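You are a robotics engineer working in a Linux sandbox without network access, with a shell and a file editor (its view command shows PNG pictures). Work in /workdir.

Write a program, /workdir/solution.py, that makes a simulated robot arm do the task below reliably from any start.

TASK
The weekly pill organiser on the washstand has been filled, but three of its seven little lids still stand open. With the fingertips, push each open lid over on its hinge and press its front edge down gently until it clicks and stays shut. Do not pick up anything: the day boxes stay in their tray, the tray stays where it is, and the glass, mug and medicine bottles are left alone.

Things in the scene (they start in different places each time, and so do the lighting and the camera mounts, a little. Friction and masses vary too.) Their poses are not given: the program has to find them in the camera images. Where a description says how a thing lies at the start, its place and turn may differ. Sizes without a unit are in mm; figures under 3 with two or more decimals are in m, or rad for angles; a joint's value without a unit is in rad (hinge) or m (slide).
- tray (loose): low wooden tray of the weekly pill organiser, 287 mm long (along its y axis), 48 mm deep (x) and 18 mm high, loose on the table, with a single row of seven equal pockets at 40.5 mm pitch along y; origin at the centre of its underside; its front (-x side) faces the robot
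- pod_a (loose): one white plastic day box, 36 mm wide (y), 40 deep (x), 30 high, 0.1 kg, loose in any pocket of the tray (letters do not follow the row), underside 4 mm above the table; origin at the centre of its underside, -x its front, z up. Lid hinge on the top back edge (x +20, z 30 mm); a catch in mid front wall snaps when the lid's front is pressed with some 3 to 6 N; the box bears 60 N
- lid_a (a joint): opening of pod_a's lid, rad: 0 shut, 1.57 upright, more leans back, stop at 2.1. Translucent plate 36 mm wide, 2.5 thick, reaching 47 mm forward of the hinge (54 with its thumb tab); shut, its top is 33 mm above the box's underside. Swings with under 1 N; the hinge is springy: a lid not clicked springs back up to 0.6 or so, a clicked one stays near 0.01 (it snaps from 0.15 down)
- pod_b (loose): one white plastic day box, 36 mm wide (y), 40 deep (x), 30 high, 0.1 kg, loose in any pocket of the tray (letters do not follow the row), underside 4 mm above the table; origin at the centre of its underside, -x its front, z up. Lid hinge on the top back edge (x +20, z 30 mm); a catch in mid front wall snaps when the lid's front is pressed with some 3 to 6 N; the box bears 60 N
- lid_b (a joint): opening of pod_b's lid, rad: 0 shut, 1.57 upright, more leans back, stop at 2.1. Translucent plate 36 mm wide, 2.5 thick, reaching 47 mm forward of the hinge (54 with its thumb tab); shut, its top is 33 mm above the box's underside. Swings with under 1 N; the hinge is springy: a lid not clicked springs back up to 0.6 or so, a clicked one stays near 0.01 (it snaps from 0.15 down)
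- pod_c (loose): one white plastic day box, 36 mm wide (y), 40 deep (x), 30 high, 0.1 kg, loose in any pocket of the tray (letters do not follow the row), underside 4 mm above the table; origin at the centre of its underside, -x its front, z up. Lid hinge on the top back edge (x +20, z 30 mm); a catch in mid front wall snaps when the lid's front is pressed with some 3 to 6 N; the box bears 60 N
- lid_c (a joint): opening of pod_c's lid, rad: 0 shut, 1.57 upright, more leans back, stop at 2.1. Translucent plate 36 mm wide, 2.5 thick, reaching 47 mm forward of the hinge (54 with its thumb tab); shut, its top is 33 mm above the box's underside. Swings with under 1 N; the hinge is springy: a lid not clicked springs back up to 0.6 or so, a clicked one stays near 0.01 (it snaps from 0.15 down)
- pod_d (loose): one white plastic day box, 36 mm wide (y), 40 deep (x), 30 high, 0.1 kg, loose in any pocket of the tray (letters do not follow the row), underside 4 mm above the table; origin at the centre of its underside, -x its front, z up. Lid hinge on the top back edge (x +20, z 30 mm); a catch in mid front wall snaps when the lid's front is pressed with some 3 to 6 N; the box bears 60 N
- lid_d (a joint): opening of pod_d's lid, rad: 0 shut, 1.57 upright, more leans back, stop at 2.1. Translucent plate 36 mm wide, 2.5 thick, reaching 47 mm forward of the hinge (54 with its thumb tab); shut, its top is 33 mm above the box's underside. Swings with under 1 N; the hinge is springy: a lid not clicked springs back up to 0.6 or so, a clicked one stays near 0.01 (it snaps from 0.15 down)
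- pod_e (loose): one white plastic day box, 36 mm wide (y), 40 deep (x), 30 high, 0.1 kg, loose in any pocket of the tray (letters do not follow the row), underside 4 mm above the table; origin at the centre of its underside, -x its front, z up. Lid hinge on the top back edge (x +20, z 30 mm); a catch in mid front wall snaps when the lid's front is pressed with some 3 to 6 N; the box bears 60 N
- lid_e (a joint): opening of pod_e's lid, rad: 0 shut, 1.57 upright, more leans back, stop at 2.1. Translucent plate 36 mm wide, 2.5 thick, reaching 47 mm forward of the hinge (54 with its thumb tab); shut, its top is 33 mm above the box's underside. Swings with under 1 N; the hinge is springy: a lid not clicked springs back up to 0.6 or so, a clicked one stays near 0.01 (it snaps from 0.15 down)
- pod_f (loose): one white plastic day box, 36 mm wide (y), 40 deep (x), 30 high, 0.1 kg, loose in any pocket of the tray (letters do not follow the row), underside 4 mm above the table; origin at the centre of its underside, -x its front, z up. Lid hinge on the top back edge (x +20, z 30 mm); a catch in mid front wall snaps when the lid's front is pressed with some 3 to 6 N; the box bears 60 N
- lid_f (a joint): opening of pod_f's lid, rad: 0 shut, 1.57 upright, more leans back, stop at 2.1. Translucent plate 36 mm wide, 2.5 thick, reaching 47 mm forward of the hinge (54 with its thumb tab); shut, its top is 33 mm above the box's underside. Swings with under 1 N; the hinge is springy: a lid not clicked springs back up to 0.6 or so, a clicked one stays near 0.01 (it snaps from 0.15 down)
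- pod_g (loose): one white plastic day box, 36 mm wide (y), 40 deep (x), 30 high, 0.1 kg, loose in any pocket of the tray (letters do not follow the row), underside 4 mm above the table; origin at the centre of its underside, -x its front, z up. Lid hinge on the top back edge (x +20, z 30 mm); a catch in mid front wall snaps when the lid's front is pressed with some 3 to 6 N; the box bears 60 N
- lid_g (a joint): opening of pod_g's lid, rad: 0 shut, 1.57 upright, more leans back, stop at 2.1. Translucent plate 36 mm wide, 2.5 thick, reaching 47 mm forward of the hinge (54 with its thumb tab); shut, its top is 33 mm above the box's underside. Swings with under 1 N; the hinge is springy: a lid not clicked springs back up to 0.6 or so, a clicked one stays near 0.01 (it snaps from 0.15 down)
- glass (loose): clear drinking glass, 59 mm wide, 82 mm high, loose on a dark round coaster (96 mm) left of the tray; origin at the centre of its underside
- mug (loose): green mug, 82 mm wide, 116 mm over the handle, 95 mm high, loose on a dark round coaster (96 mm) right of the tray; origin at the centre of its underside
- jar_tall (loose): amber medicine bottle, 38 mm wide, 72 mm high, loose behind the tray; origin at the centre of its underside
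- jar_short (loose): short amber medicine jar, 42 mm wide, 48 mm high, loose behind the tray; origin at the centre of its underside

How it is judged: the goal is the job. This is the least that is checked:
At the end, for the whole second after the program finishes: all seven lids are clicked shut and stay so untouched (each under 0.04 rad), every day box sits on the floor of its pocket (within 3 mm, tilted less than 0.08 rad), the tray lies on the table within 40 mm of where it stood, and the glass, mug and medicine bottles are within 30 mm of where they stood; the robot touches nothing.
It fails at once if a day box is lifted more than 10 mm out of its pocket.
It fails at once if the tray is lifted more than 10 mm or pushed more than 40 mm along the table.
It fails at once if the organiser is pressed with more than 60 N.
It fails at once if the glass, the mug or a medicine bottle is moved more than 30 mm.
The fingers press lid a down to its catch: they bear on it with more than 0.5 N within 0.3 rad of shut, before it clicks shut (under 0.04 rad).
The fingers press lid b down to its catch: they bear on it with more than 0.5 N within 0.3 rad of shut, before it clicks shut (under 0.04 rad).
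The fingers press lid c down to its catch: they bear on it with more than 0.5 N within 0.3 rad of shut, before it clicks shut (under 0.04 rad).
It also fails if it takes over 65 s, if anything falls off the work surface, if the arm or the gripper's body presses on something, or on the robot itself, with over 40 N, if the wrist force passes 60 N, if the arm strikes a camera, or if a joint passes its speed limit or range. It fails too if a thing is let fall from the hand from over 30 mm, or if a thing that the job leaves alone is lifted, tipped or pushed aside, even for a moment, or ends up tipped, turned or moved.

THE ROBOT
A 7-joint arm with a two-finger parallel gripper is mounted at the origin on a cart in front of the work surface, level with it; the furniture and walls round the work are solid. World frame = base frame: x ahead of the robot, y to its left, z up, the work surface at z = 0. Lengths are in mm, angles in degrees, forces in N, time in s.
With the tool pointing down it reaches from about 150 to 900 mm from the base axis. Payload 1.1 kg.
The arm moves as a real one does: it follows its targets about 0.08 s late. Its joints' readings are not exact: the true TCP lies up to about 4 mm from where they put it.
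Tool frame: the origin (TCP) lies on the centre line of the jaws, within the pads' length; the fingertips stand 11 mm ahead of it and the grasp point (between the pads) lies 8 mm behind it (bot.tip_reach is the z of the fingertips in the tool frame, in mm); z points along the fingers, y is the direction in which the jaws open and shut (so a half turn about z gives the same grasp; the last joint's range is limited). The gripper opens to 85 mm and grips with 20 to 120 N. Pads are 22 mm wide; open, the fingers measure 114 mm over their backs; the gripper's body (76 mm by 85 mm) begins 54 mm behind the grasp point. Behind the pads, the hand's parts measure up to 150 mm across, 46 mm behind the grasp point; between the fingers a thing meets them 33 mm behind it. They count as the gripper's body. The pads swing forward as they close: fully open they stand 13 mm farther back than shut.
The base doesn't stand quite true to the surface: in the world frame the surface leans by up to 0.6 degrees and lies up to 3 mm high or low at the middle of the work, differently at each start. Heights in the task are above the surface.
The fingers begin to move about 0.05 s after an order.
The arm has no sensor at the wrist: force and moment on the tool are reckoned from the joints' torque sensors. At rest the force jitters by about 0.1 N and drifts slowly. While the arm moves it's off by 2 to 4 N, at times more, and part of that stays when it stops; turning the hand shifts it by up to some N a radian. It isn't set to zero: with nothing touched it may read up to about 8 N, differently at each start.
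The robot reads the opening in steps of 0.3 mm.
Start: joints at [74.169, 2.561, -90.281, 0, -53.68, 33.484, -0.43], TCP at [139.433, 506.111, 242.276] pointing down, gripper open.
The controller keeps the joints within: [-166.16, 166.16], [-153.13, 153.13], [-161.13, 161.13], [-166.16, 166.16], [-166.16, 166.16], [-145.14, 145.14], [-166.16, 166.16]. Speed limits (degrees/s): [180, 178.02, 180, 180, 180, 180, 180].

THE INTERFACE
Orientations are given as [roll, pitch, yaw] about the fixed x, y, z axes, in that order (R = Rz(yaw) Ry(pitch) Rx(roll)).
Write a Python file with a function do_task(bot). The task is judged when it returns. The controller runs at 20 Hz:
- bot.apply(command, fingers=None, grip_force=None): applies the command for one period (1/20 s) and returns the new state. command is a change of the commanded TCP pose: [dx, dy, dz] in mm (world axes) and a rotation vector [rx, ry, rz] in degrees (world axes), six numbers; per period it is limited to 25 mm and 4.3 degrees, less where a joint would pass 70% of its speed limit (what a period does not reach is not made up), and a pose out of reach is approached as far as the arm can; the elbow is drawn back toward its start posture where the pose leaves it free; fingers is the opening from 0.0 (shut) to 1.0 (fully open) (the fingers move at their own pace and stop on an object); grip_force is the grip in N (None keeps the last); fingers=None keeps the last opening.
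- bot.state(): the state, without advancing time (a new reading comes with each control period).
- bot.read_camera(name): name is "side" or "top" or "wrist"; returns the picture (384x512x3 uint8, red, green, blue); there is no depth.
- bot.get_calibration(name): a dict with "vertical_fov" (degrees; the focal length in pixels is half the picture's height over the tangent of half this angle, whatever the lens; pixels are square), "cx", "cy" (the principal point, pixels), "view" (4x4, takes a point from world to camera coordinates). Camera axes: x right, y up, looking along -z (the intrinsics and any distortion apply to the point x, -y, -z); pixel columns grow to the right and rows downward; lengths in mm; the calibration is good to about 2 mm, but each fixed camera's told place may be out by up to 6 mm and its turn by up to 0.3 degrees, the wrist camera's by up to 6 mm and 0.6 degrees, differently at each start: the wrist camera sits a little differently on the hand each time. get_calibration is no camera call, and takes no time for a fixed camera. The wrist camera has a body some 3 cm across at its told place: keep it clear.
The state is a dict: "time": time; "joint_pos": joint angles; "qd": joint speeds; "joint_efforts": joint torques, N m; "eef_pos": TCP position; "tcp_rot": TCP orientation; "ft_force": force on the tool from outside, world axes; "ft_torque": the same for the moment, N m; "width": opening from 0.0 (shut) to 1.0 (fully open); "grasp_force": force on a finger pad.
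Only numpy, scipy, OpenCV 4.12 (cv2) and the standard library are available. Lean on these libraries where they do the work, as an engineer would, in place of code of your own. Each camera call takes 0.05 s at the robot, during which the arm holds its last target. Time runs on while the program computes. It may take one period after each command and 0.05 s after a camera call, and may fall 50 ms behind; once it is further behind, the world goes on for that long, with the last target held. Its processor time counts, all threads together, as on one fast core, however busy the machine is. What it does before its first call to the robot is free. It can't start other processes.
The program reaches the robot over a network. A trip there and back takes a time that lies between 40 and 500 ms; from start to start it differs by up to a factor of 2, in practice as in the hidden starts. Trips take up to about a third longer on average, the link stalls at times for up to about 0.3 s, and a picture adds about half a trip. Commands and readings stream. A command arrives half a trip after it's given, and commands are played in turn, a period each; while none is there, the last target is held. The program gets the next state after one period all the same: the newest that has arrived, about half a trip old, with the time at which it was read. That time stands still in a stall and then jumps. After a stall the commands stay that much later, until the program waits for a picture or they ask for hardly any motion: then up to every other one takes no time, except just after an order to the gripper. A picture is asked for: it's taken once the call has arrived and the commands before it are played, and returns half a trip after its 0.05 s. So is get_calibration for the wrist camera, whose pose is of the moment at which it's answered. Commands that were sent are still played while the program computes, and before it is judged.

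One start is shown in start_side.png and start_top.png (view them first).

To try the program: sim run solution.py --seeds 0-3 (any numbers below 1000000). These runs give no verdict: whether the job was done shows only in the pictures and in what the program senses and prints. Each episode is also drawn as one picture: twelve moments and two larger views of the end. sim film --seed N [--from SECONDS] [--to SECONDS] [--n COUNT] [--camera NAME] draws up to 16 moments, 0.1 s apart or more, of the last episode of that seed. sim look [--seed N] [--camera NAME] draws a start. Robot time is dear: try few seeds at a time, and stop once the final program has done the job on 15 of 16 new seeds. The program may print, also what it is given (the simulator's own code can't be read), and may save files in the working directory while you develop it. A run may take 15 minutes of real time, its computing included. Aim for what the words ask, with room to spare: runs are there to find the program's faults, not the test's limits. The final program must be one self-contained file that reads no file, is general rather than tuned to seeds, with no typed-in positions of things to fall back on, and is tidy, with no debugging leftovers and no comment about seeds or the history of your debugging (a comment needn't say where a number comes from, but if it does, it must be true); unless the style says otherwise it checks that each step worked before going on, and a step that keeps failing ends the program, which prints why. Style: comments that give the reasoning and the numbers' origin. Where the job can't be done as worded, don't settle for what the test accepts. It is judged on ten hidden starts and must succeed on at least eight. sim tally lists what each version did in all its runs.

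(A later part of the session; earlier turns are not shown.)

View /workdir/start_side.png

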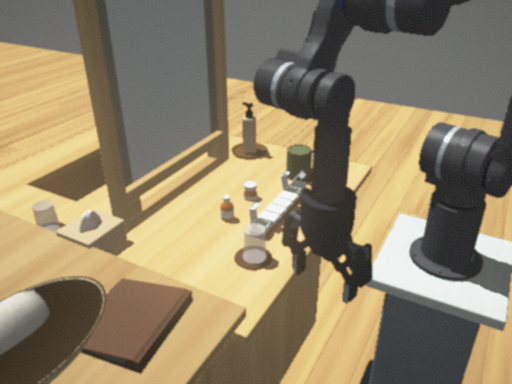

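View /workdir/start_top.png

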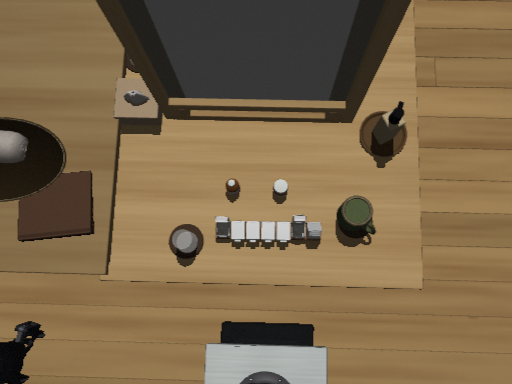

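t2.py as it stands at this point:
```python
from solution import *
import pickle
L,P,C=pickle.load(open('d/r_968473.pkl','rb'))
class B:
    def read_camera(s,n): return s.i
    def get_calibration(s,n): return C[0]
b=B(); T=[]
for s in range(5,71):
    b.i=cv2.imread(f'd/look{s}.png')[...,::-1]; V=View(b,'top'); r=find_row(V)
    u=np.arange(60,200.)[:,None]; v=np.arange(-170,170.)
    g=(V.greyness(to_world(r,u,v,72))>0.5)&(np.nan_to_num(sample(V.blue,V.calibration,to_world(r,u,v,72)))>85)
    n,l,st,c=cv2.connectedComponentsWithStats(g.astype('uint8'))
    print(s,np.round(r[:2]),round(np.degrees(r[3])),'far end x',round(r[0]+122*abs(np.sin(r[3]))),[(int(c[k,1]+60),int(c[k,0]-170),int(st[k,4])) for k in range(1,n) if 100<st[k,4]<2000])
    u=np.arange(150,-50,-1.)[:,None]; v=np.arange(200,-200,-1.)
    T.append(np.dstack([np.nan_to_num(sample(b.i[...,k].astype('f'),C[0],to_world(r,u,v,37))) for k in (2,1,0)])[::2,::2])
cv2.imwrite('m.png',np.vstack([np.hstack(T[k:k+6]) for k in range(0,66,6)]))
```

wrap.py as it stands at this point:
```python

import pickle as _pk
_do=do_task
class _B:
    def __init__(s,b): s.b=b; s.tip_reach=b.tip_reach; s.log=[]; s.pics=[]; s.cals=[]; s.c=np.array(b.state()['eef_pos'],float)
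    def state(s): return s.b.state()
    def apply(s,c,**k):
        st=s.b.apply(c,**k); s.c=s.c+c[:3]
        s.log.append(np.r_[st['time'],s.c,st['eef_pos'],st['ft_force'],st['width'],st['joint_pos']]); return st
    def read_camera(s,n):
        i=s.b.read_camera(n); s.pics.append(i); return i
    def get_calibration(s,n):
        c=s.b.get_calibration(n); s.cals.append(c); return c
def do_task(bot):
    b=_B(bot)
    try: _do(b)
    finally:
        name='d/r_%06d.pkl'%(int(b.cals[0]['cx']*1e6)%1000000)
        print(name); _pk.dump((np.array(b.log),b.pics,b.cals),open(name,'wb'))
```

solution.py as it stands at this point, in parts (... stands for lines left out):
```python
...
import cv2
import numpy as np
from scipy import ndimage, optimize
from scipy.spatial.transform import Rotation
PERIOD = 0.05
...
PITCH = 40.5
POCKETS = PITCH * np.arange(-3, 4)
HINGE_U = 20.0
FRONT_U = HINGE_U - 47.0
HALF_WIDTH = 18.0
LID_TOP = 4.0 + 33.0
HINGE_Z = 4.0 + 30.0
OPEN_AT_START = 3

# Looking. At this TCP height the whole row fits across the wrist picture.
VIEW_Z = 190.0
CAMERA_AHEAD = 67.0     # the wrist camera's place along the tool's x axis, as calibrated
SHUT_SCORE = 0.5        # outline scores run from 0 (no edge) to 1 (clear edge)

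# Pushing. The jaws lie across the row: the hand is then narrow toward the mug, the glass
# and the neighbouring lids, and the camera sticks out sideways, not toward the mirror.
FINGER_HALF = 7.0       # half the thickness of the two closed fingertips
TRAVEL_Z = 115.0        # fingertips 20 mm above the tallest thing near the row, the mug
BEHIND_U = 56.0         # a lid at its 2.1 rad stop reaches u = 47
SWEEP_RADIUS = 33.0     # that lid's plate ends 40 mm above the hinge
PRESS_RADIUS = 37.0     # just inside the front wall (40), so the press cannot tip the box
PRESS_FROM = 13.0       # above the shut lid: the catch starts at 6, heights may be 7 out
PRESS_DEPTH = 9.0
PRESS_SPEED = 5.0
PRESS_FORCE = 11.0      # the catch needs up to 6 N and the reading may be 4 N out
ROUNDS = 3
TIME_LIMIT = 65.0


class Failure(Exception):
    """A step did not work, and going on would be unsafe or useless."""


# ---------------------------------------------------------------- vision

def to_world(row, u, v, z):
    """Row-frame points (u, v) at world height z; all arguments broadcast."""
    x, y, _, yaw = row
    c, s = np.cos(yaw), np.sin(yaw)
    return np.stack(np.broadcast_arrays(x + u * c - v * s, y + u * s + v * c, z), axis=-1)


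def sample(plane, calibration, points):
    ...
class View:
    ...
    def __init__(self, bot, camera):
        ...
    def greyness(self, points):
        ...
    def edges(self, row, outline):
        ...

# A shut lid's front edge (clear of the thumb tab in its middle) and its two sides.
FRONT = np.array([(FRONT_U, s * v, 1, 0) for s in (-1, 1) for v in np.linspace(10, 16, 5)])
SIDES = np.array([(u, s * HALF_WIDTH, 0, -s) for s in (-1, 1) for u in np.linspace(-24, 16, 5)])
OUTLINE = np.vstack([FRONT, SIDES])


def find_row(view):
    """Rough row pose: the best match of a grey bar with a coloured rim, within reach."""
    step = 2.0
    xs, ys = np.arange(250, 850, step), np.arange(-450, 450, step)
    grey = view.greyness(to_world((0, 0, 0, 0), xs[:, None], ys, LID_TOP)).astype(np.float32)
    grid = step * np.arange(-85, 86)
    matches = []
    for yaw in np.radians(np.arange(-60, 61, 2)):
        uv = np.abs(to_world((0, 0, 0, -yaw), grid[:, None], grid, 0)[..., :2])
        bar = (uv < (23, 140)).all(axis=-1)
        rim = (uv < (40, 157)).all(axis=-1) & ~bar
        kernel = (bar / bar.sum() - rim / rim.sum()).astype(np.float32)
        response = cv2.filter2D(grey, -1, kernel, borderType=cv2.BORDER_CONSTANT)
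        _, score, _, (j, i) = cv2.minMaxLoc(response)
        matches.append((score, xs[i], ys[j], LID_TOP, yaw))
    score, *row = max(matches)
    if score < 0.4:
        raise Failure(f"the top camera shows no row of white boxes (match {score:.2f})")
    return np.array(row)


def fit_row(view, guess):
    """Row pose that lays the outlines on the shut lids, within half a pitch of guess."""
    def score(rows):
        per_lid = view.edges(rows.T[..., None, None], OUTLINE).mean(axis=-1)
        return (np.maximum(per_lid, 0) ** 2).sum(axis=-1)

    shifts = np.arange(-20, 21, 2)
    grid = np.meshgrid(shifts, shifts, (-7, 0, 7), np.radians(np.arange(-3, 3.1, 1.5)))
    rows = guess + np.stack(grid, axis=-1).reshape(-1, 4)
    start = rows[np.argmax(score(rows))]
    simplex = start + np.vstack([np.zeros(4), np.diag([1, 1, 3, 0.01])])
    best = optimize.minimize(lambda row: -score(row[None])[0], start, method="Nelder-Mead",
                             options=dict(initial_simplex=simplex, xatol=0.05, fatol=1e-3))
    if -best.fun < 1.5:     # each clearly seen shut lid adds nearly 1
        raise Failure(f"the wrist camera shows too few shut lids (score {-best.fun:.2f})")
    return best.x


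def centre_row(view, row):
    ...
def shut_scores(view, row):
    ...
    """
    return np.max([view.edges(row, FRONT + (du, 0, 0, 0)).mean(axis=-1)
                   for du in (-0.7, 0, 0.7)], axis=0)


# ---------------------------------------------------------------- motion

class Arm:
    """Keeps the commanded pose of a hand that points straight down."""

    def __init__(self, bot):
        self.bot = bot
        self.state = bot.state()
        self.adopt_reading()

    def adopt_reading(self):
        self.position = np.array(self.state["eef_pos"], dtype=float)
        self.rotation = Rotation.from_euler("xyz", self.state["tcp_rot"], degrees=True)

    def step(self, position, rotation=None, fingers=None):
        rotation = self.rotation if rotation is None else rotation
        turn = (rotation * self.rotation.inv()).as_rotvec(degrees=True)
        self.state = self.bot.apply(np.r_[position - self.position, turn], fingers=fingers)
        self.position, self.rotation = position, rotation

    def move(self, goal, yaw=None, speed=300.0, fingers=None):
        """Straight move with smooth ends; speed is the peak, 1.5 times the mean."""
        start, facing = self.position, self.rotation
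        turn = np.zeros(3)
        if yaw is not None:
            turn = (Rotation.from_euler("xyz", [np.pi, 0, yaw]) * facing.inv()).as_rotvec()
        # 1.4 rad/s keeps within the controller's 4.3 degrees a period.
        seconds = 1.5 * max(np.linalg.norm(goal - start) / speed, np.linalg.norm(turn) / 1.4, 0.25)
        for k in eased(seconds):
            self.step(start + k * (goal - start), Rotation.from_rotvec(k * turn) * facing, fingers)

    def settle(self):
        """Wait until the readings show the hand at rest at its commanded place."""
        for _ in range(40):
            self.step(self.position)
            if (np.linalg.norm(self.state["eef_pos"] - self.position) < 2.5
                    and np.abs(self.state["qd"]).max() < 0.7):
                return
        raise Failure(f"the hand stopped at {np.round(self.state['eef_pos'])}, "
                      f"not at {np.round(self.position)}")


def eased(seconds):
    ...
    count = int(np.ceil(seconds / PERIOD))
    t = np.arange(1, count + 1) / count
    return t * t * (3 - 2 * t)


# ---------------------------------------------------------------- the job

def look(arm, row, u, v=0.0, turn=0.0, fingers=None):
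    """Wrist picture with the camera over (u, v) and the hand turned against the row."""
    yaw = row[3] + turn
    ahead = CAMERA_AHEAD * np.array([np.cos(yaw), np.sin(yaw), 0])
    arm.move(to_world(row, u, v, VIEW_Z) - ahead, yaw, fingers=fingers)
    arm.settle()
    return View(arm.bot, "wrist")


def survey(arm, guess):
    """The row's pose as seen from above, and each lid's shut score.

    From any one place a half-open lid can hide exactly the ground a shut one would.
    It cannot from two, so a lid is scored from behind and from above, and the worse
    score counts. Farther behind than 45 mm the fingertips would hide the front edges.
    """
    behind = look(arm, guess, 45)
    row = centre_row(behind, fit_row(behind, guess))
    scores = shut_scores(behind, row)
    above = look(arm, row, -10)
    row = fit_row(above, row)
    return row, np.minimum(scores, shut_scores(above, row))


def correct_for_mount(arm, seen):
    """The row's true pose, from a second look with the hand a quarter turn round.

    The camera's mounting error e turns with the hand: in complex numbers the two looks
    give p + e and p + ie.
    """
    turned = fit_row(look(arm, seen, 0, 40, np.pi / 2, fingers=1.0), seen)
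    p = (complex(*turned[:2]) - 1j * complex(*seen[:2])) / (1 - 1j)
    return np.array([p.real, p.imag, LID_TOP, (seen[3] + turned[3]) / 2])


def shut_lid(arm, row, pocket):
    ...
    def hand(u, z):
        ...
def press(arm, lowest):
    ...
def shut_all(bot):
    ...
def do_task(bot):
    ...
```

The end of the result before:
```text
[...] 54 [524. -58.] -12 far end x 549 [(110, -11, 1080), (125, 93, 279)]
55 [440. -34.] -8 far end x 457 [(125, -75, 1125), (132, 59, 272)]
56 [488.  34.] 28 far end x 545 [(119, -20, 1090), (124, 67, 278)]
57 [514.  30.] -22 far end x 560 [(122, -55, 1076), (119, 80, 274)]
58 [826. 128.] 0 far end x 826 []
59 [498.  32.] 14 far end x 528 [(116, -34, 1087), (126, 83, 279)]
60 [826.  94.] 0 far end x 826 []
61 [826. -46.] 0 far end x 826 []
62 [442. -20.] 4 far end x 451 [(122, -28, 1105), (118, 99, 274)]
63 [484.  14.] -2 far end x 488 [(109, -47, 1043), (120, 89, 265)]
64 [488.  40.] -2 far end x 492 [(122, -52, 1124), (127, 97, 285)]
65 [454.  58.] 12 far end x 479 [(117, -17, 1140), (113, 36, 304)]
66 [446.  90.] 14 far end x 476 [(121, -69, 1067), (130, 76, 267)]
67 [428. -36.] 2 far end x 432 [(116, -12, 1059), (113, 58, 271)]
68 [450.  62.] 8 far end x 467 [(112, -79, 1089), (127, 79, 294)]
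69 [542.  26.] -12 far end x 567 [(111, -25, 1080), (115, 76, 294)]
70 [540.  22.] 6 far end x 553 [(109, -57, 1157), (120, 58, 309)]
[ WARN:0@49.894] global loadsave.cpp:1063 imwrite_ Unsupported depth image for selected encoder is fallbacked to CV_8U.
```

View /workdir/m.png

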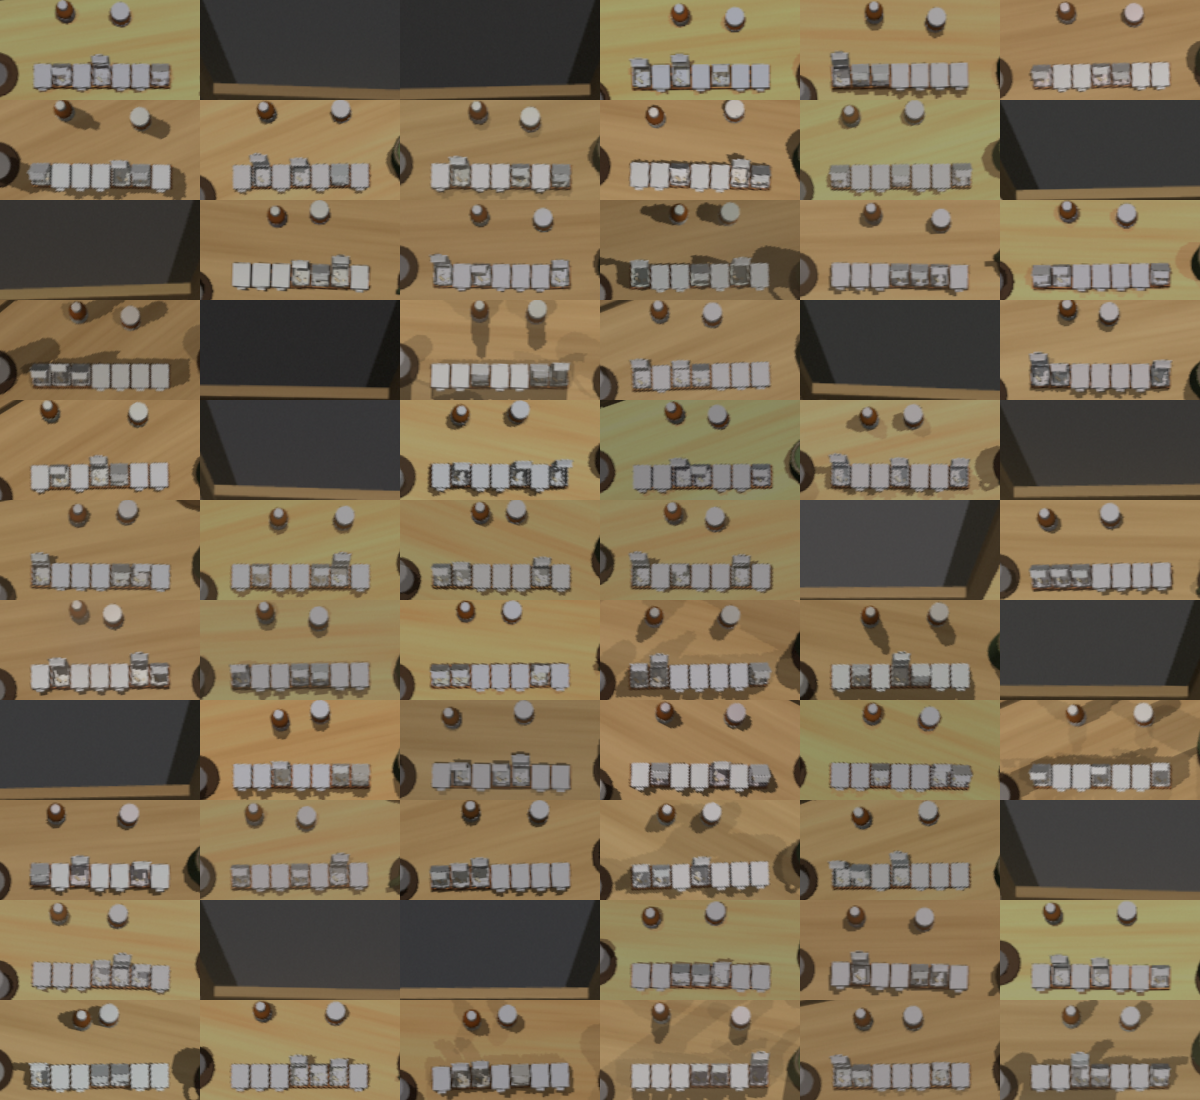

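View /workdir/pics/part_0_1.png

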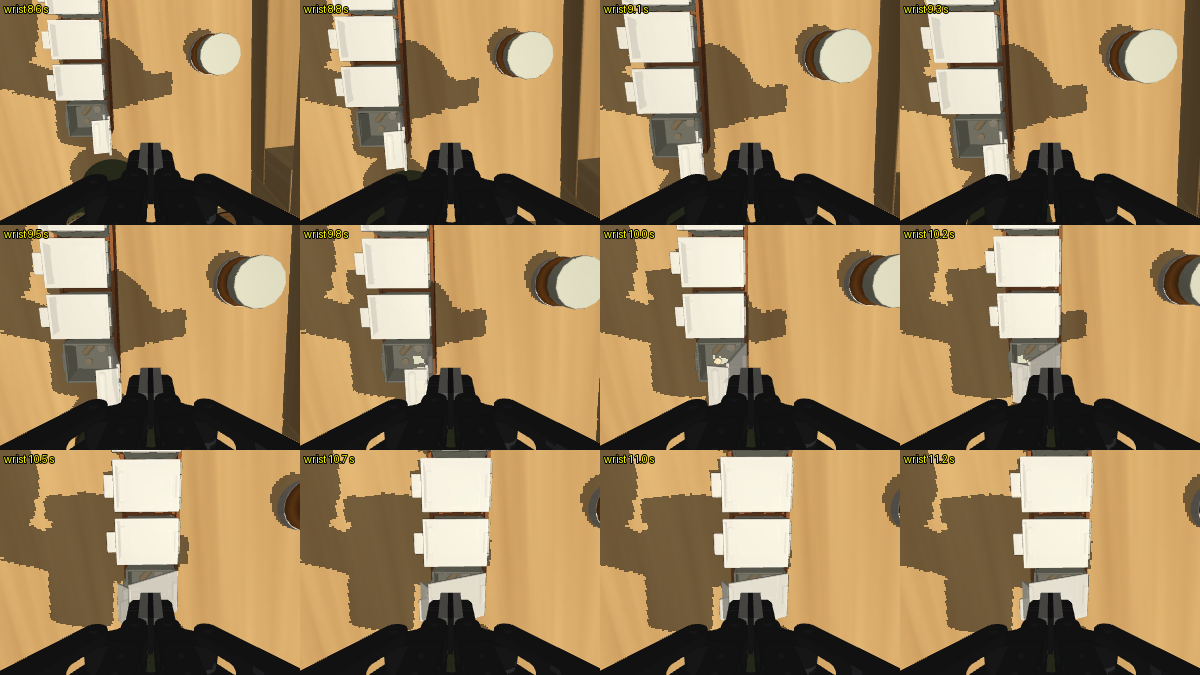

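```bash
cd /workdir; python3 - <<'E'
s=open('solution.py').read()
def rep(a,b):
    global s
    assert s.count(a)==1,a
    s=s.replace(a,b)
a=s.index('def find_row'); b=s.index('def fit_row')
s=s[:a]+'''def find_row(view):
    """Rough row pose: the best match, within reach, of a grey bar the size of the row.

    Both of its long sides must border on colour, which rules out the grey mirror.
    """
    step = 2.0
    xs, ys = np.arange(250, 850, step), np.arange(-450, 450, step)
    grey = view.greyness(to_world((0, 0, 0, 0), xs[:, None], ys, LID_TOP)).astype(np.float32)
    grid = step * np.arange(-85, 86)
    matches = []
    for yaw in np.radians(np.arange(-60, 61, 2)):
        u, v, _ = np.moveaxis(to_world((0, 0, 0, -yaw), grid[:, None], grid, 0), -1, 0)
        bar = (abs(u) < 23) & (abs(v) < 140)
        rim = (abs(u) < 40) & (abs(v) < 157) & ~bar
        inside, front, back = (
            cv2.filter2D(grey, -1, np.float32(mask / mask.sum()), borderType=cv2.BORDER_CONSTANT)
            for mask in (bar, rim & (u < 0), rim & (u > 0)))
        _, score, _, (j, i) = cv2.minMaxLoc(inside - np.maximum(front, back))
        matches.append((score, xs[i], ys[j], LID_TOP, yaw))
    score, *row = max(matches)
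    if score < 0.35:
        raise Failure(f"the top camera shows no row of white boxes (match {score:.2f})")
    return np.array(row)


'''+s[b:]
a=s.index('# Pushing.'); b=s.index('class Failure')
s=s[:a]+'''# Pushing. The jaws lie across the row: the hand is then narrow toward the mug, the glass
# and the neighbouring lids, and the camera sticks out sideways, not toward the mirror.
# In the wrist picture the closed pads reach 7 mm from the tool's axis, and the ribs on
# the fingers' backs 14 mm.
PAD_REACH = 7.0
TRAVEL_Z = 115.0        # fingertips 20 mm above the tallest thing near the row, the mug
ENTRY_U = 69.0          # ribs at u = 55 to 83: behind a lid at its stop (50), before the bottles
SWEEP_RADIUS = 33.0     # the plate of a lid at its stop ends 40 mm above the hinge
PRESS_RADIUS = 37.0     # just inside the front wall (40), so the press does not tip the box
PRESS_FROM = 13.0       # above a shut lid: the catch starts at 6, and heights may be 7 out
PRESS_DEPTH = 13.0      # below it: those 7, and the arm gives about 1 mm per 6 N
PRESS_SPEED = 5.0       # slow enough that the link's delay adds only a few N
PRESS_FORCE = 11.0      # the catch needs up to 6 N, and the reading may be 4 N out
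BLOCKED_FORCE = 30.0    # half of what the boxes bear; no intended contact comes near it

ROUNDS = 3
TIME_LIMIT = 65.0
LID_TIME = 9.0          # allowances, with margin, for shutting one lid and for one survey
SURVEY_TIME = 5.0


'''+s[b:]
a=s.index('class Arm'); b=s.index('    def move(')
s=s[:a]+'''class Arm:
    """Keeps the commanded pose of a hand that points straight down."""

    def __init__(self, bot):
        self.bot = bot
        self.state = bot.state()
        self.position = np.array(self.state["eef_pos"], dtype=float)
        self.rotation = Rotation.from_euler("xyz", self.state["tcp_rot"], degrees=True)
        self.free_force = np.array(self.state["ft_force"])

    def step(self, position, rotation=None, fingers=None):
        """One period toward the pose; backs off and gives up if something is in the way."""
        rotation = self.rotation if rotation is None else rotation
        turn = (rotation * self.rotation.inv()).as_rotvec(degrees=True)
        self.state = self.bot.apply(np.r_[position - self.position, turn], fingers=fingers)
        self.position, self.rotation = position, rotation
        force = np.linalg.norm(self.state["ft_force"] - self.free_force)
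        if force > BLOCKED_FORCE:
            for _ in range(12):
                self.bot.apply([0, 0, 6, 0, 0, 0])
            raise Failure(f"the hand met {force:.0f} N at {np.round(position)}")

'''+s[b:]
a=s.index('    def settle'); b=s.index('def eased')
s=s[:a]+'''    def settle(self, width=1.0):
        """Wait until the hand rests at its commanded place, open no wider than width."""
        for _ in range(40):
            self.step(self.position)
            if (np.linalg.norm(self.state["eef_pos"] - self.position) < 3.0
                    and np.abs(self.state["qd"]).max() < 0.7
                    and self.state["width"] <= width + 0.03):
                self.free_force = np.array(self.state["ft_force"])
                return
        raise Failure(f"the hand did not settle at {np.round(self.position)}: it is at "
                      f"{np.round(self.state['eef_pos'])}, opening {self.state['width']:.2f}")


'''+s[b:]
rep("turn=0.0, fingers=None):\n    \"\"\"Wrist","turn=0.0):\n    \"\"\"Wrist")
rep("- ahead, yaw, fingers=fingers)","- ahead, yaw)")
rep("It cannot from two, so a lid is scored from behind and from above, and the worse\n    score counts. Farther behind than 45 mm the fingertips would hide the front edges.",
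    "It cannot from two, so a lid is scored from behind and from above, and the worse\n    score counts. From 45 mm behind, the front edges are still clear of the fingertips.")
a=s.index('def correct_for_mount')
s=s[:a]+'''def mount_error(arm, seen):
    """What to take off a surveyed pose, from a look with the hand a quarter turn round.

    The camera's mounting error e turns with the hand: in complex numbers the two looks
    give p + e and p + ie. The height seen is no better than the nominal one, so that
    is put back; the press finds the true height by feel.
    """
    turned = fit_row(look(arm, seen, 0, 40, np.pi / 2), seen)
    error = complex(*(seen - turned)[:2]) / (1 - 1j)
    if abs(error) > 14:     # 6 mm of place and 0.6 degrees of turn cannot explain more
        raise Failure(f"two looks at the row disagree by {abs(error) * np.sqrt(2):.0f} mm")
    return np.array([error.real, error.imag, seen[2] - LID_TOP, (seen[3] - turned[3]) / 2])


def shut_lid(arm, row, pocket):
    """Come down behind the lid, sweep it round its hinge, press it and lift off."""
    def hand(u, z):
        """TCP that puts the middle of the fingertips at (u, z)."""
        return to_world(row, u, POCKETS[pocket], z + arm.bot.tip_reach)

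    sweep_z, press_z = HINGE_Z + SWEEP_RADIUS, LID_TOP + PRESS_FROM
    arm.move(hand(ENTRY_U, TRAVEL_Z), row[3] + np.pi / 2, fingers=0.0)
    arm.settle(width=0.0)
    arm.move(hand(ENTRY_U, sweep_z), speed=110)

    # Level until the lid stands upright; then the pads' leading edge follows a quarter
    # ellipse to above the catch, so that it hardly slides on the lid.
    angle = np.linspace(0, np.pi / 2, 20)
    us = np.r_[ENTRY_U, HINGE_U + PAD_REACH - PRESS_RADIUS * np.sin(angle)]
    zs = np.r_[sweep_z, press_z + (sweep_z - press_z) * np.cos(angle)]
    along = np.r_[0, np.cumsum(np.hypot(np.diff(us), np.diff(zs)))]
    for distance in along[-1] * eased(2.0):
        arm.step(hand(np.interp(distance, along, us), np.interp(distance, along, zs)))

    force = press(arm, lowest=hand(us[-1], LID_TOP - PRESS_DEPTH)[2])
    height = arm.state["eef_pos"][2] - arm.bot.tip_reach
    arm.move(hand(us[-1], TRAVEL_Z), speed=200)
    if force < PRESS_FORCE:
        raise Failure(f"felt no box under the fingers at pocket {pocket}")
    print(f"pocket {pocket}: pressed with {force:.1f} N, fingertips at z = {height:.1f} mm")


def press(arm, lowest):
    """Creep down until the lid pushes back with PRESS_FORCE; returns the force reached.

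    The reading's offset depends on the motion, so it is zeroed while already creeping.
    """
    creep = np.array([0, 0, -PRESS_SPEED * PERIOD])
    readings = []
    for _ in range(8):
        arm.step(arm.position + creep)
        readings.append(arm.state["ft_force"][2])
    zero = np.median(readings[3:])
    last_time = None
    while arm.state["ft_force"][2] - zero < PRESS_FORCE and arm.position[2] > lowest:
        fresh = arm.state["time"] != last_time      # do not press on blindly in a stall
        last_time = arm.state["time"]
        arm.step(arm.position + creep * fresh)
    return arm.state["ft_force"][2] - zero


def shut_all(bot):
    arm = Arm(bot)
    seen, scores = survey(arm, find_row(View(bot, "top")))
    error = mount_error(arm, seen)
    # Pressing a shut lid does no harm, so a doubtful one is treated as open.
    todo = np.union1d(np.argsort(scores)[:OPEN_AT_START], np.flatnonzero(scores < SHUT_SCORE))
    for _ in range(ROUNDS):
        print(f"shut scores {np.round(scores, 2)}: shutting pockets {todo}")
        for pocket in todo:
            if arm.state["time"] + LID_TIME + SURVEY_TIME > TIME_LIMIT:
                raise Failure(f"no time left for pocket {pocket}")
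            shut_lid(arm, seen - error, pocket)
        # A lid that has not clicked has sprung back up by now, and shows as open.
        before = seen
        seen, scores = survey(arm, before)
        todo = np.flatnonzero(scores < SHUT_SCORE)
        if not todo.size:
            print(f"shut scores {np.round(scores, 2)}: all lids shut; the row moved "
                  f"{np.linalg.norm((seen - before)[:2]):.1f} mm")
            return
    raise Failure(f"pockets {todo} are still open after {ROUNDS} rounds")


def do_task(bot):
    try:
        shut_all(bot)
    except Failure as failure:
        print("stopped:", failure)
'''
open('solution.py','w').write(s)
E
cat > t3.py <<'E'
import pickle,time
exec(open('solution.py').read().replace("    if score < 0.35:","    print(round(score,2),end=' ')\n    if score < 0.35:"))
L,P,C=pickle.load(open('d/r_968473.pkl','rb'))
class B:
    def read_camera(s,n): return s.i
    def get_calibration(s,n): return C[0]
b=B(); T=[]
for s in range(5,71):
    b.i=cv2.imread(f'd/look{s}.png')[...,::-1]; t=time.process_time(); V=View(b,'top'); r=find_row(V)
    u=np.arange(100,-100,-2.)[:,None]; v=np.arange(200,-200,-2.)
    o=np.dstack([np.nan_to_num(sample(b.i[...,k].astype('f'),C[0],to_world(r,u,v,37))) for k in (2,1,0)]).astype('uint8').copy()
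    cv2.rectangle(o,(28,37),(172,63),(0,0,255));T.append(o)
print(time.process_time()-t)
cv2.imwrite('m.png',np.vstack([np.hstack(T[k:k+6]) for k in range(0,66,6)]))
E
python3 t3.py
```

View /workdir/m.png

```text
0.78 0.81 0.8 0.72 0.76 0.8 0.8 0.74 0.77 0.78 0.77 0.73 0.78 0.74 0.75 0.77 0.79 0.81 0.82 0.87 0.78 0.75 0.82 0.74 0.76 0.8 0.79 0.69 0.7 0.82 0.78 0.75 0.76 0.71 0.88 0.84 0.71 0.79 0.8 0.77 0.77 0.84 0.87 0.77 0.75 0.81 0.81 0.82 0.75 0.75 0.76 0.79 0.77 0.76 0.75 0.82 0.86 0.76 0.74 0.65 0.82 0.74 0.77 0.76 0.77 0.76 1.7149128030000043
```

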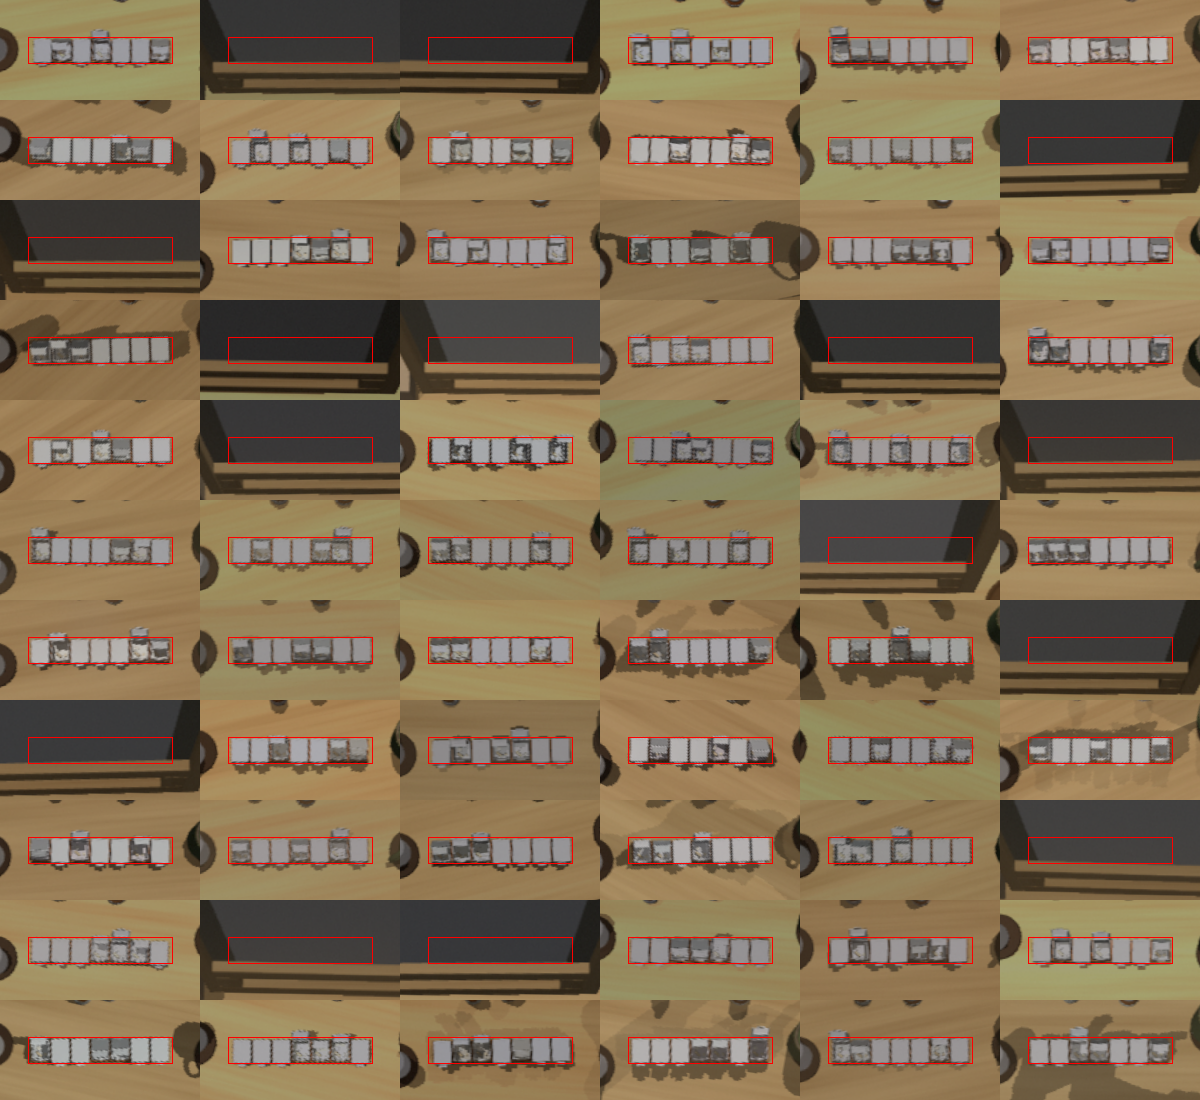

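```bash
cd /workdir; sed -i 's/BORDER_CONSTANT/BORDER_REPLICATE/; s/    step = 2.0/    step = 2.5/; s/np.arange(-85, 86)/np.arange(-66, 67)/' solution.py; python3 t3.py
```

View /workdir/m.png

```text
0.78 0.72 0.74 0.72 0.76 0.81 0.8 0.73 0.75 0.78 0.77 0.61 0.75 0.74 0.74 0.77 0.78 0.79 0.82 0.66 0.78 0.75 0.79 0.74 0.76 0.78 0.79 0.69 0.7 0.76 0.77 0.75 0.75 0.72 0.77 0.84 0.71 0.8 0.8 0.76 0.76 0.79 0.74 0.77 0.75 0.81 0.82 0.82 0.73 0.75 0.76 0.79 0.76 0.72 0.74 0.79 0.77 0.76 0.76 0.63 0.82 0.73 0.75 0.76 0.77 0.76 1.158313364999998
```

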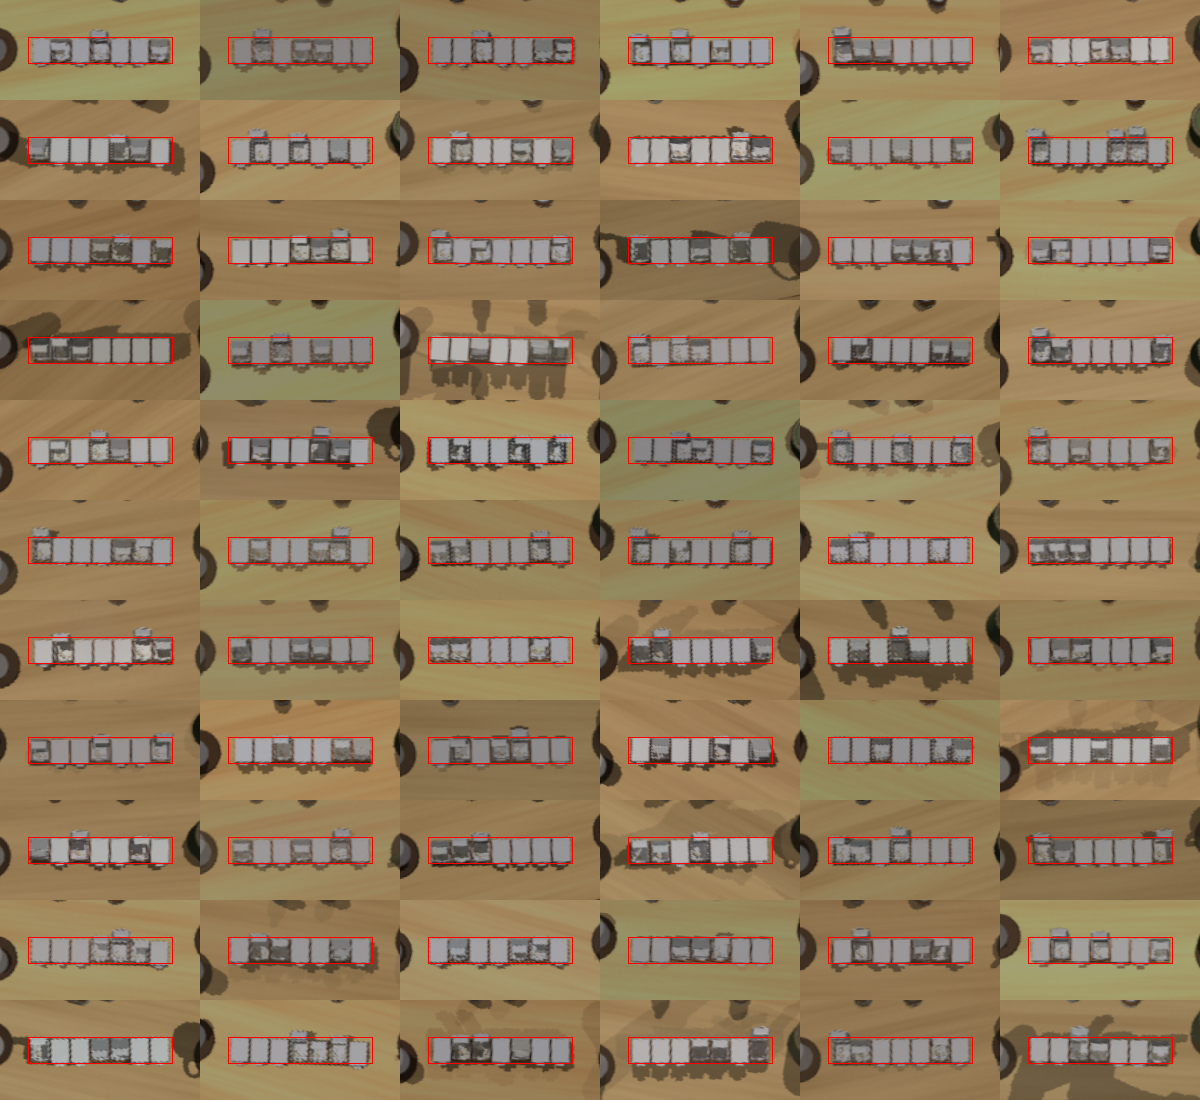

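```bash
cd /workdir; cat solution.py wrap.py > dev.py; for s in 16 23 32 14; do sim run dev.py --seeds $s; done
cat dev.py > fault.py; cat >> fault.py <<'E'
_press=press; _n=[0]
def press(arm,lowest):
    _n[0]+=1
    if _n[0] in (1,2):
        for _ in range(5): arm.step(arm.position)
        return 99.
    return _press(arm,lowest)
E
sim run fault.py --seeds 6
```

```text
seed 16: ran (35.11 s, 1.16 s of it while the program computed)
  peaks (forces smoothed over 0.04 s; joint_speed as a share of its limit): {'wrist_N': 15.6, 'joint_speed': 0.45}
  printed:
    shut scores [ 0.92 -0.02 -0.23  0.94  0.94  0.94 -0.05]: shutting pockets [1 2 6]
    pocket 1: pressed with 12.0 N, fingertips at z = 37.6 mm
    pocket 2: pressed with 12.0 N, fingertips at z = 37.3 mm
    pocket 6: pressed with 11.2 N, fingertips at z = 36.3 mm
    shut scores [0.92 0.96 0.97 0.94 0.94 0.95 0.96]: all lids shut; the row moved 1.2 mm
    d/r_968473.pkl
seed 16 drawn, picture: /workdir/pics/film_6_16.png
1 run
seed 23: ran (34.68 s, 1.46 s of it while the program computed)
  peaks (forces smoothed over 0.04 s; joint_speed as a share of its limit): {'wrist_N': 17.71, 'joint_speed': 0.46}
  printed:
    shut scores [ 0.97  0.97  0.96  0.95 -0.28 -0.38 -0.11]: shutting pockets [4 5 6]
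    pocket 4: pressed with 11.8 N, fingertips at z = 37.9 mm
    pocket 5: pressed with 11.7 N, fingertips at z = 37.8 mm
    pocket 6: pressed with 11.9 N, fingertips at z = 37.5 mm
    shut scores [0.97 0.97 0.96 0.95 0.95 0.96 0.98]: all lids shut; the row moved 0.4 mm
    d/r_968473.pkl
seed 23 drawn, picture: /workdir/pics/film_7_23.png
1 run
seed 32: ran (36.11 s, 1.19 s of it while the program computed)
  peaks (forces smoothed over 0.04 s; joint_speed as a share of its limit): {'wrist_N': 19.18, 'joint_speed': 0.45}
  printed:
    shut scores [ 0.07  0.79  0.88 -0.24 -0.06  0.94  0.89]: shutting pockets [0 3 4]
    pocket 0: pressed with 12.7 N, fingertips at z = 36.4 mm
    pocket 3: pressed with 12.3 N, fingertips at z = 36.4 mm
    pocket 4: pressed with 11.1 N, fingertips at z = 36.5 mm
    shut scores [0.8  0.81 0.9  0.95 0.99 0.94 0.89]: all lids shut; the row moved 0.2 mm
    d/r_968473.pkl
seed 32 drawn, picture: /workdir/pics/film_8_32.png
1 run
seed 14: ran (35.66 s, 1.43 s of it while the program computed)
  peaks (forces smoothed over 0.04 s; joint_speed as a share of its limit): {'wrist_N': 16.08, 'joint_speed': 0.44}
  printed:
    shut scores [-0.   -0.02  0.95  0.96  0.02  0.97  0.95]: shutting pockets [0 1 4]
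    pocket 0: pressed with 11.3 N, fingertips at z = 35.0 mm
    pocket 1: pressed with 11.5 N, fingertips at z = 34.9 mm
    pocket 4: pressed with 12.8 N, fingertips at z = 34.3 mm
    shut scores [0.95 0.95 0.95 0.95 0.95 0.97 0.95]: all lids shut; the row moved 1.1 mm
    d/r_968473.pkl
seed 14 drawn, picture: /workdir/pics/film_9_14.png
1 run
seed 6: ran (48.31 s, 1.69 s of it while the program computed)
  peaks (forces smoothed over 0.04 s; joint_speed as a share of its limit): {'wrist_N': 17.24, 'joint_speed': 0.43}
  printed:
    shut scores [ 0.95  0.94  0.03  0.01  0.92 -0.01  0.92]: shutting pockets [2 3 5]
    pocket 2: pressed with 99.0 N, fingertips at z = 52.3 mm
    pocket 3: pressed with 99.0 N, fingertips at z = 52.3 mm
    pocket 5: pressed with 12.3 N, fingertips at z = 37.5 mm
    shut scores [ 0.95  0.94 -0.21  0.09  0.92  0.94  0.94]: shutting pockets [2 3]
    pocket 2: pressed with 11.5 N, fingertips at z = 37.4 mm
    pocket 3: pressed with 12.3 N, fingertips at z = 37.5 mm
    shut scores [0.94 0.94 0.93 0.91 0.92 0.94 0.92]: all lids shut; the row moved 0.6 mm
    d/r_968473.pkl
seed 6 drawn, picture: /workdir/pics/film_10_6.png
1 run
```

```bash
cd /workdir; python3 - <<'E'
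s=open('solution.py').read()
def rep(a,b):
    global s
    assert s.count(a)==1,a
    s=s.replace(a,b)
a=s.index('    last_time = None'); b=s.index('def shut_all')
s=s[:a]+'''    force, last_time = 0.0, None
    while force < PRESS_FORCE and arm.position[2] > lowest:
        # Readings come late, so go slower as the force builds, and wait during a stall.
        fresh = arm.state["time"] != last_time
        last_time = arm.state["time"]
        arm.step(arm.position + creep * fresh * np.interp(force, (2, 6), (1, 0.35)))
        force = arm.state["ft_force"][2] - zero
    return force


'''+s[b:]
rep("PRESS_SPEED = 5.0       # slow enough that the link's delay adds only a few N","PRESS_SPEED = 4.5       # so a quarter second of delay adds at most 7 N")
rep("PRESS_FORCE = 11.0  ","PRESS_FORCE = 10.0  ")
rep("LID_TIME = 9.0          #","LID_TIME = 10.0         #")
open('solution.py','w').write(s)
w=open('wrap.py').read()
w=w.replace("    try: _do(b)\n","    try:\n        _do(b); A=Arm(b); A.move(np.array([250,380,260.]),1.0); A.settle(); b.read_camera('top')\n").replace("int(b.cals[0]['cx']*1e6)","int(abs(b.cals[0]['view'][0][3])*1e4)")
open('wrap.py','w').write(w)
E
rm d/r_*; cat solution.py wrap.py > dev.py; for s in 58 65 11; do sim run dev.py --seeds $s; done
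python3 - <<'E'
import glob,pickle,cv2,numpy as np
R=[]
for f in sorted(glob.glob('/workdir/d/r_*')):
    L,P,C=pickle.load(open(f,'rb'))
    a,b=[cv2.resize(p[90:280,130:410],None,fx=1.9,fy=1.9,interpolation=cv2.INTER_CUBIC) for p in (P[0],P[-1])]
    R.append(np.hstack([a,b,cv2.convertScaleAbs(cv2.absdiff(a,b),alpha=4)]))
    m=(L[:,6]<56); seg=np.split(np.where(m)[0],np.where(np.diff(np.where(m)[0])>1)[0]+1)
    for s in seg: print(np.round(L[s[::3],9]-np.median(L[s[0]-15:s[0],9])).astype(int).tolist())
cv2.imwrite('/workdir/m.png',np.vstack(R)[...,::-1])
E
```

View /workdir/m.png

```text
seed 58: ran (43.93 s, 1.29 s of it while the program computed)
  peaks (forces smoothed over 0.04 s; joint_speed as a share of its limit): {'wrist_N': 12.24, 'joint_speed': 0.44}
  printed:
    shut scores [-0.04  0.94  0.94  0.94  0.94  0.03 -0.1 ]: shutting pockets [0 5 6]
    pocket 0: pressed with 10.0 N, fingertips at z = 31.2 mm
    pocket 5: pressed with 10.0 N, fingertips at z = 32.5 mm
    pocket 6: pressed with 10.3 N, fingertips at z = 32.7 mm
    shut scores [0.94 0.93 0.94 0.94 0.94 0.93 0.94]: all lids shut; the row moved 1.1 mm
    d/r_157401.pkl
seed 58 drawn, picture: /workdir/pics/film_11_58.png
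1 run
seed 65: ran (40.12 s, 1.19 s of it while the program computed)
  peaks (forces smoothed over 0.04 s; joint_speed as a share of its limit): {'wrist_N': 13.61, 'joint_speed': 0.43}
  printed:
    shut scores [ 0.97  0.97 -0.06  0.03  0.94  0.95 -0.  ]: shutting pockets [2 3 6]
    pocket 2: pressed with 10.5 N, fingertips at z = 34.2 mm
    pocket 3: pressed with 10.2 N, fingertips at z = 34.1 mm
    pocket 6: pressed with 10.5 N, fingertips at z = 34.0 mm
    shut scores [0.97 0.97 0.97 0.96 0.94 0.96 0.95]: all lids shut; the row moved 0.3 mm
    d/r_128010.pkl
seed 65 drawn, picture: /workdir/pics/film_12_65.png
1 run
seed 11: ran (41.81 s, 1.23 s of it while the program computed)
  peaks (forces smoothed over 0.04 s; joint_speed as a share of its limit): {'wrist_N': 12.77, 'joint_speed': 0.46}
  printed:
    shut scores [ 0.98 -0.1   0.01  0.99  0.99  0.96 -0.34]: shutting pockets [1 2 6]
    pocket 1: pressed with 11.2 N, fingertips at z = 32.2 mm
    pocket 2: pressed with 10.4 N, fingertips at z = 32.0 mm
    pocket 6: pressed with 10.2 N, fingertips at z = 31.4 mm
    shut scores [0.99 0.99 0.99 0.99 0.99 0.99 0.96]: all lids shut; the row moved 0.3 mm
    d/r_099189.pkl
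seed 11 drawn, picture: /workdir/pics/film_13_11.png
1 run
[0, 0, -1, -2, -2, -1, -1, -1, -2, -1, 1, 1, 1, 0, 1, 1, 1, 1, 1, 6, 11, 12, -1]
[1, 1, 1, 1, 1, 1, 1, 1, 1, 2, 4, 4, 3, 3, 2, 2, 0, 0, 0, 1, 5, 10, 12, 3]
[-1, 0, 0, 0, 0, 0, 0, -1, -1, -1, 1, 3, 2, 1, 0, -1, 0, -1, -1, -1, -1, 3, 7, 8, 10, 11, -2]
[-1, -1, 0, -1, 0, 0, 3, 2, 2, 1, 1, 0, 1, 0, 0, 0, 3, 8, 11, 11, -2]
[0, 1, 0, 0, 0, 1, 4, 4, 3, 1, 0, 0, 0, 0, 0, 0, 1, 7, 11, 12, -2]
[1, 0, -1, 0, 0, 0, 2, 2, 1, 1, 0, -1, -1, -1, -1, 0, 3, 8, 12, 14, -2]
[0, 0, -1, 0, -1, -1, -1, 0, -1, -2, -2, 1, 2, 0, 1, 0, 0, -1, -2, -1, 1, 6, 9, 10, 11, -3]
[1, 2, 2, 2, 1, 2, 2, 2, 2, 5, 6, 5, 4, 4, 4, 4, 4, 3, 3, 3, 3, 1, 1, 2, 1, 5, 9, 10, -1]
[-1, -1, -2, -1, -1, -1, -1, -1, 2, 3, 1, 2, 1, 1, 0, 0, -1, -1, 0, 1, 5, 8, 9, 9, -3]
```

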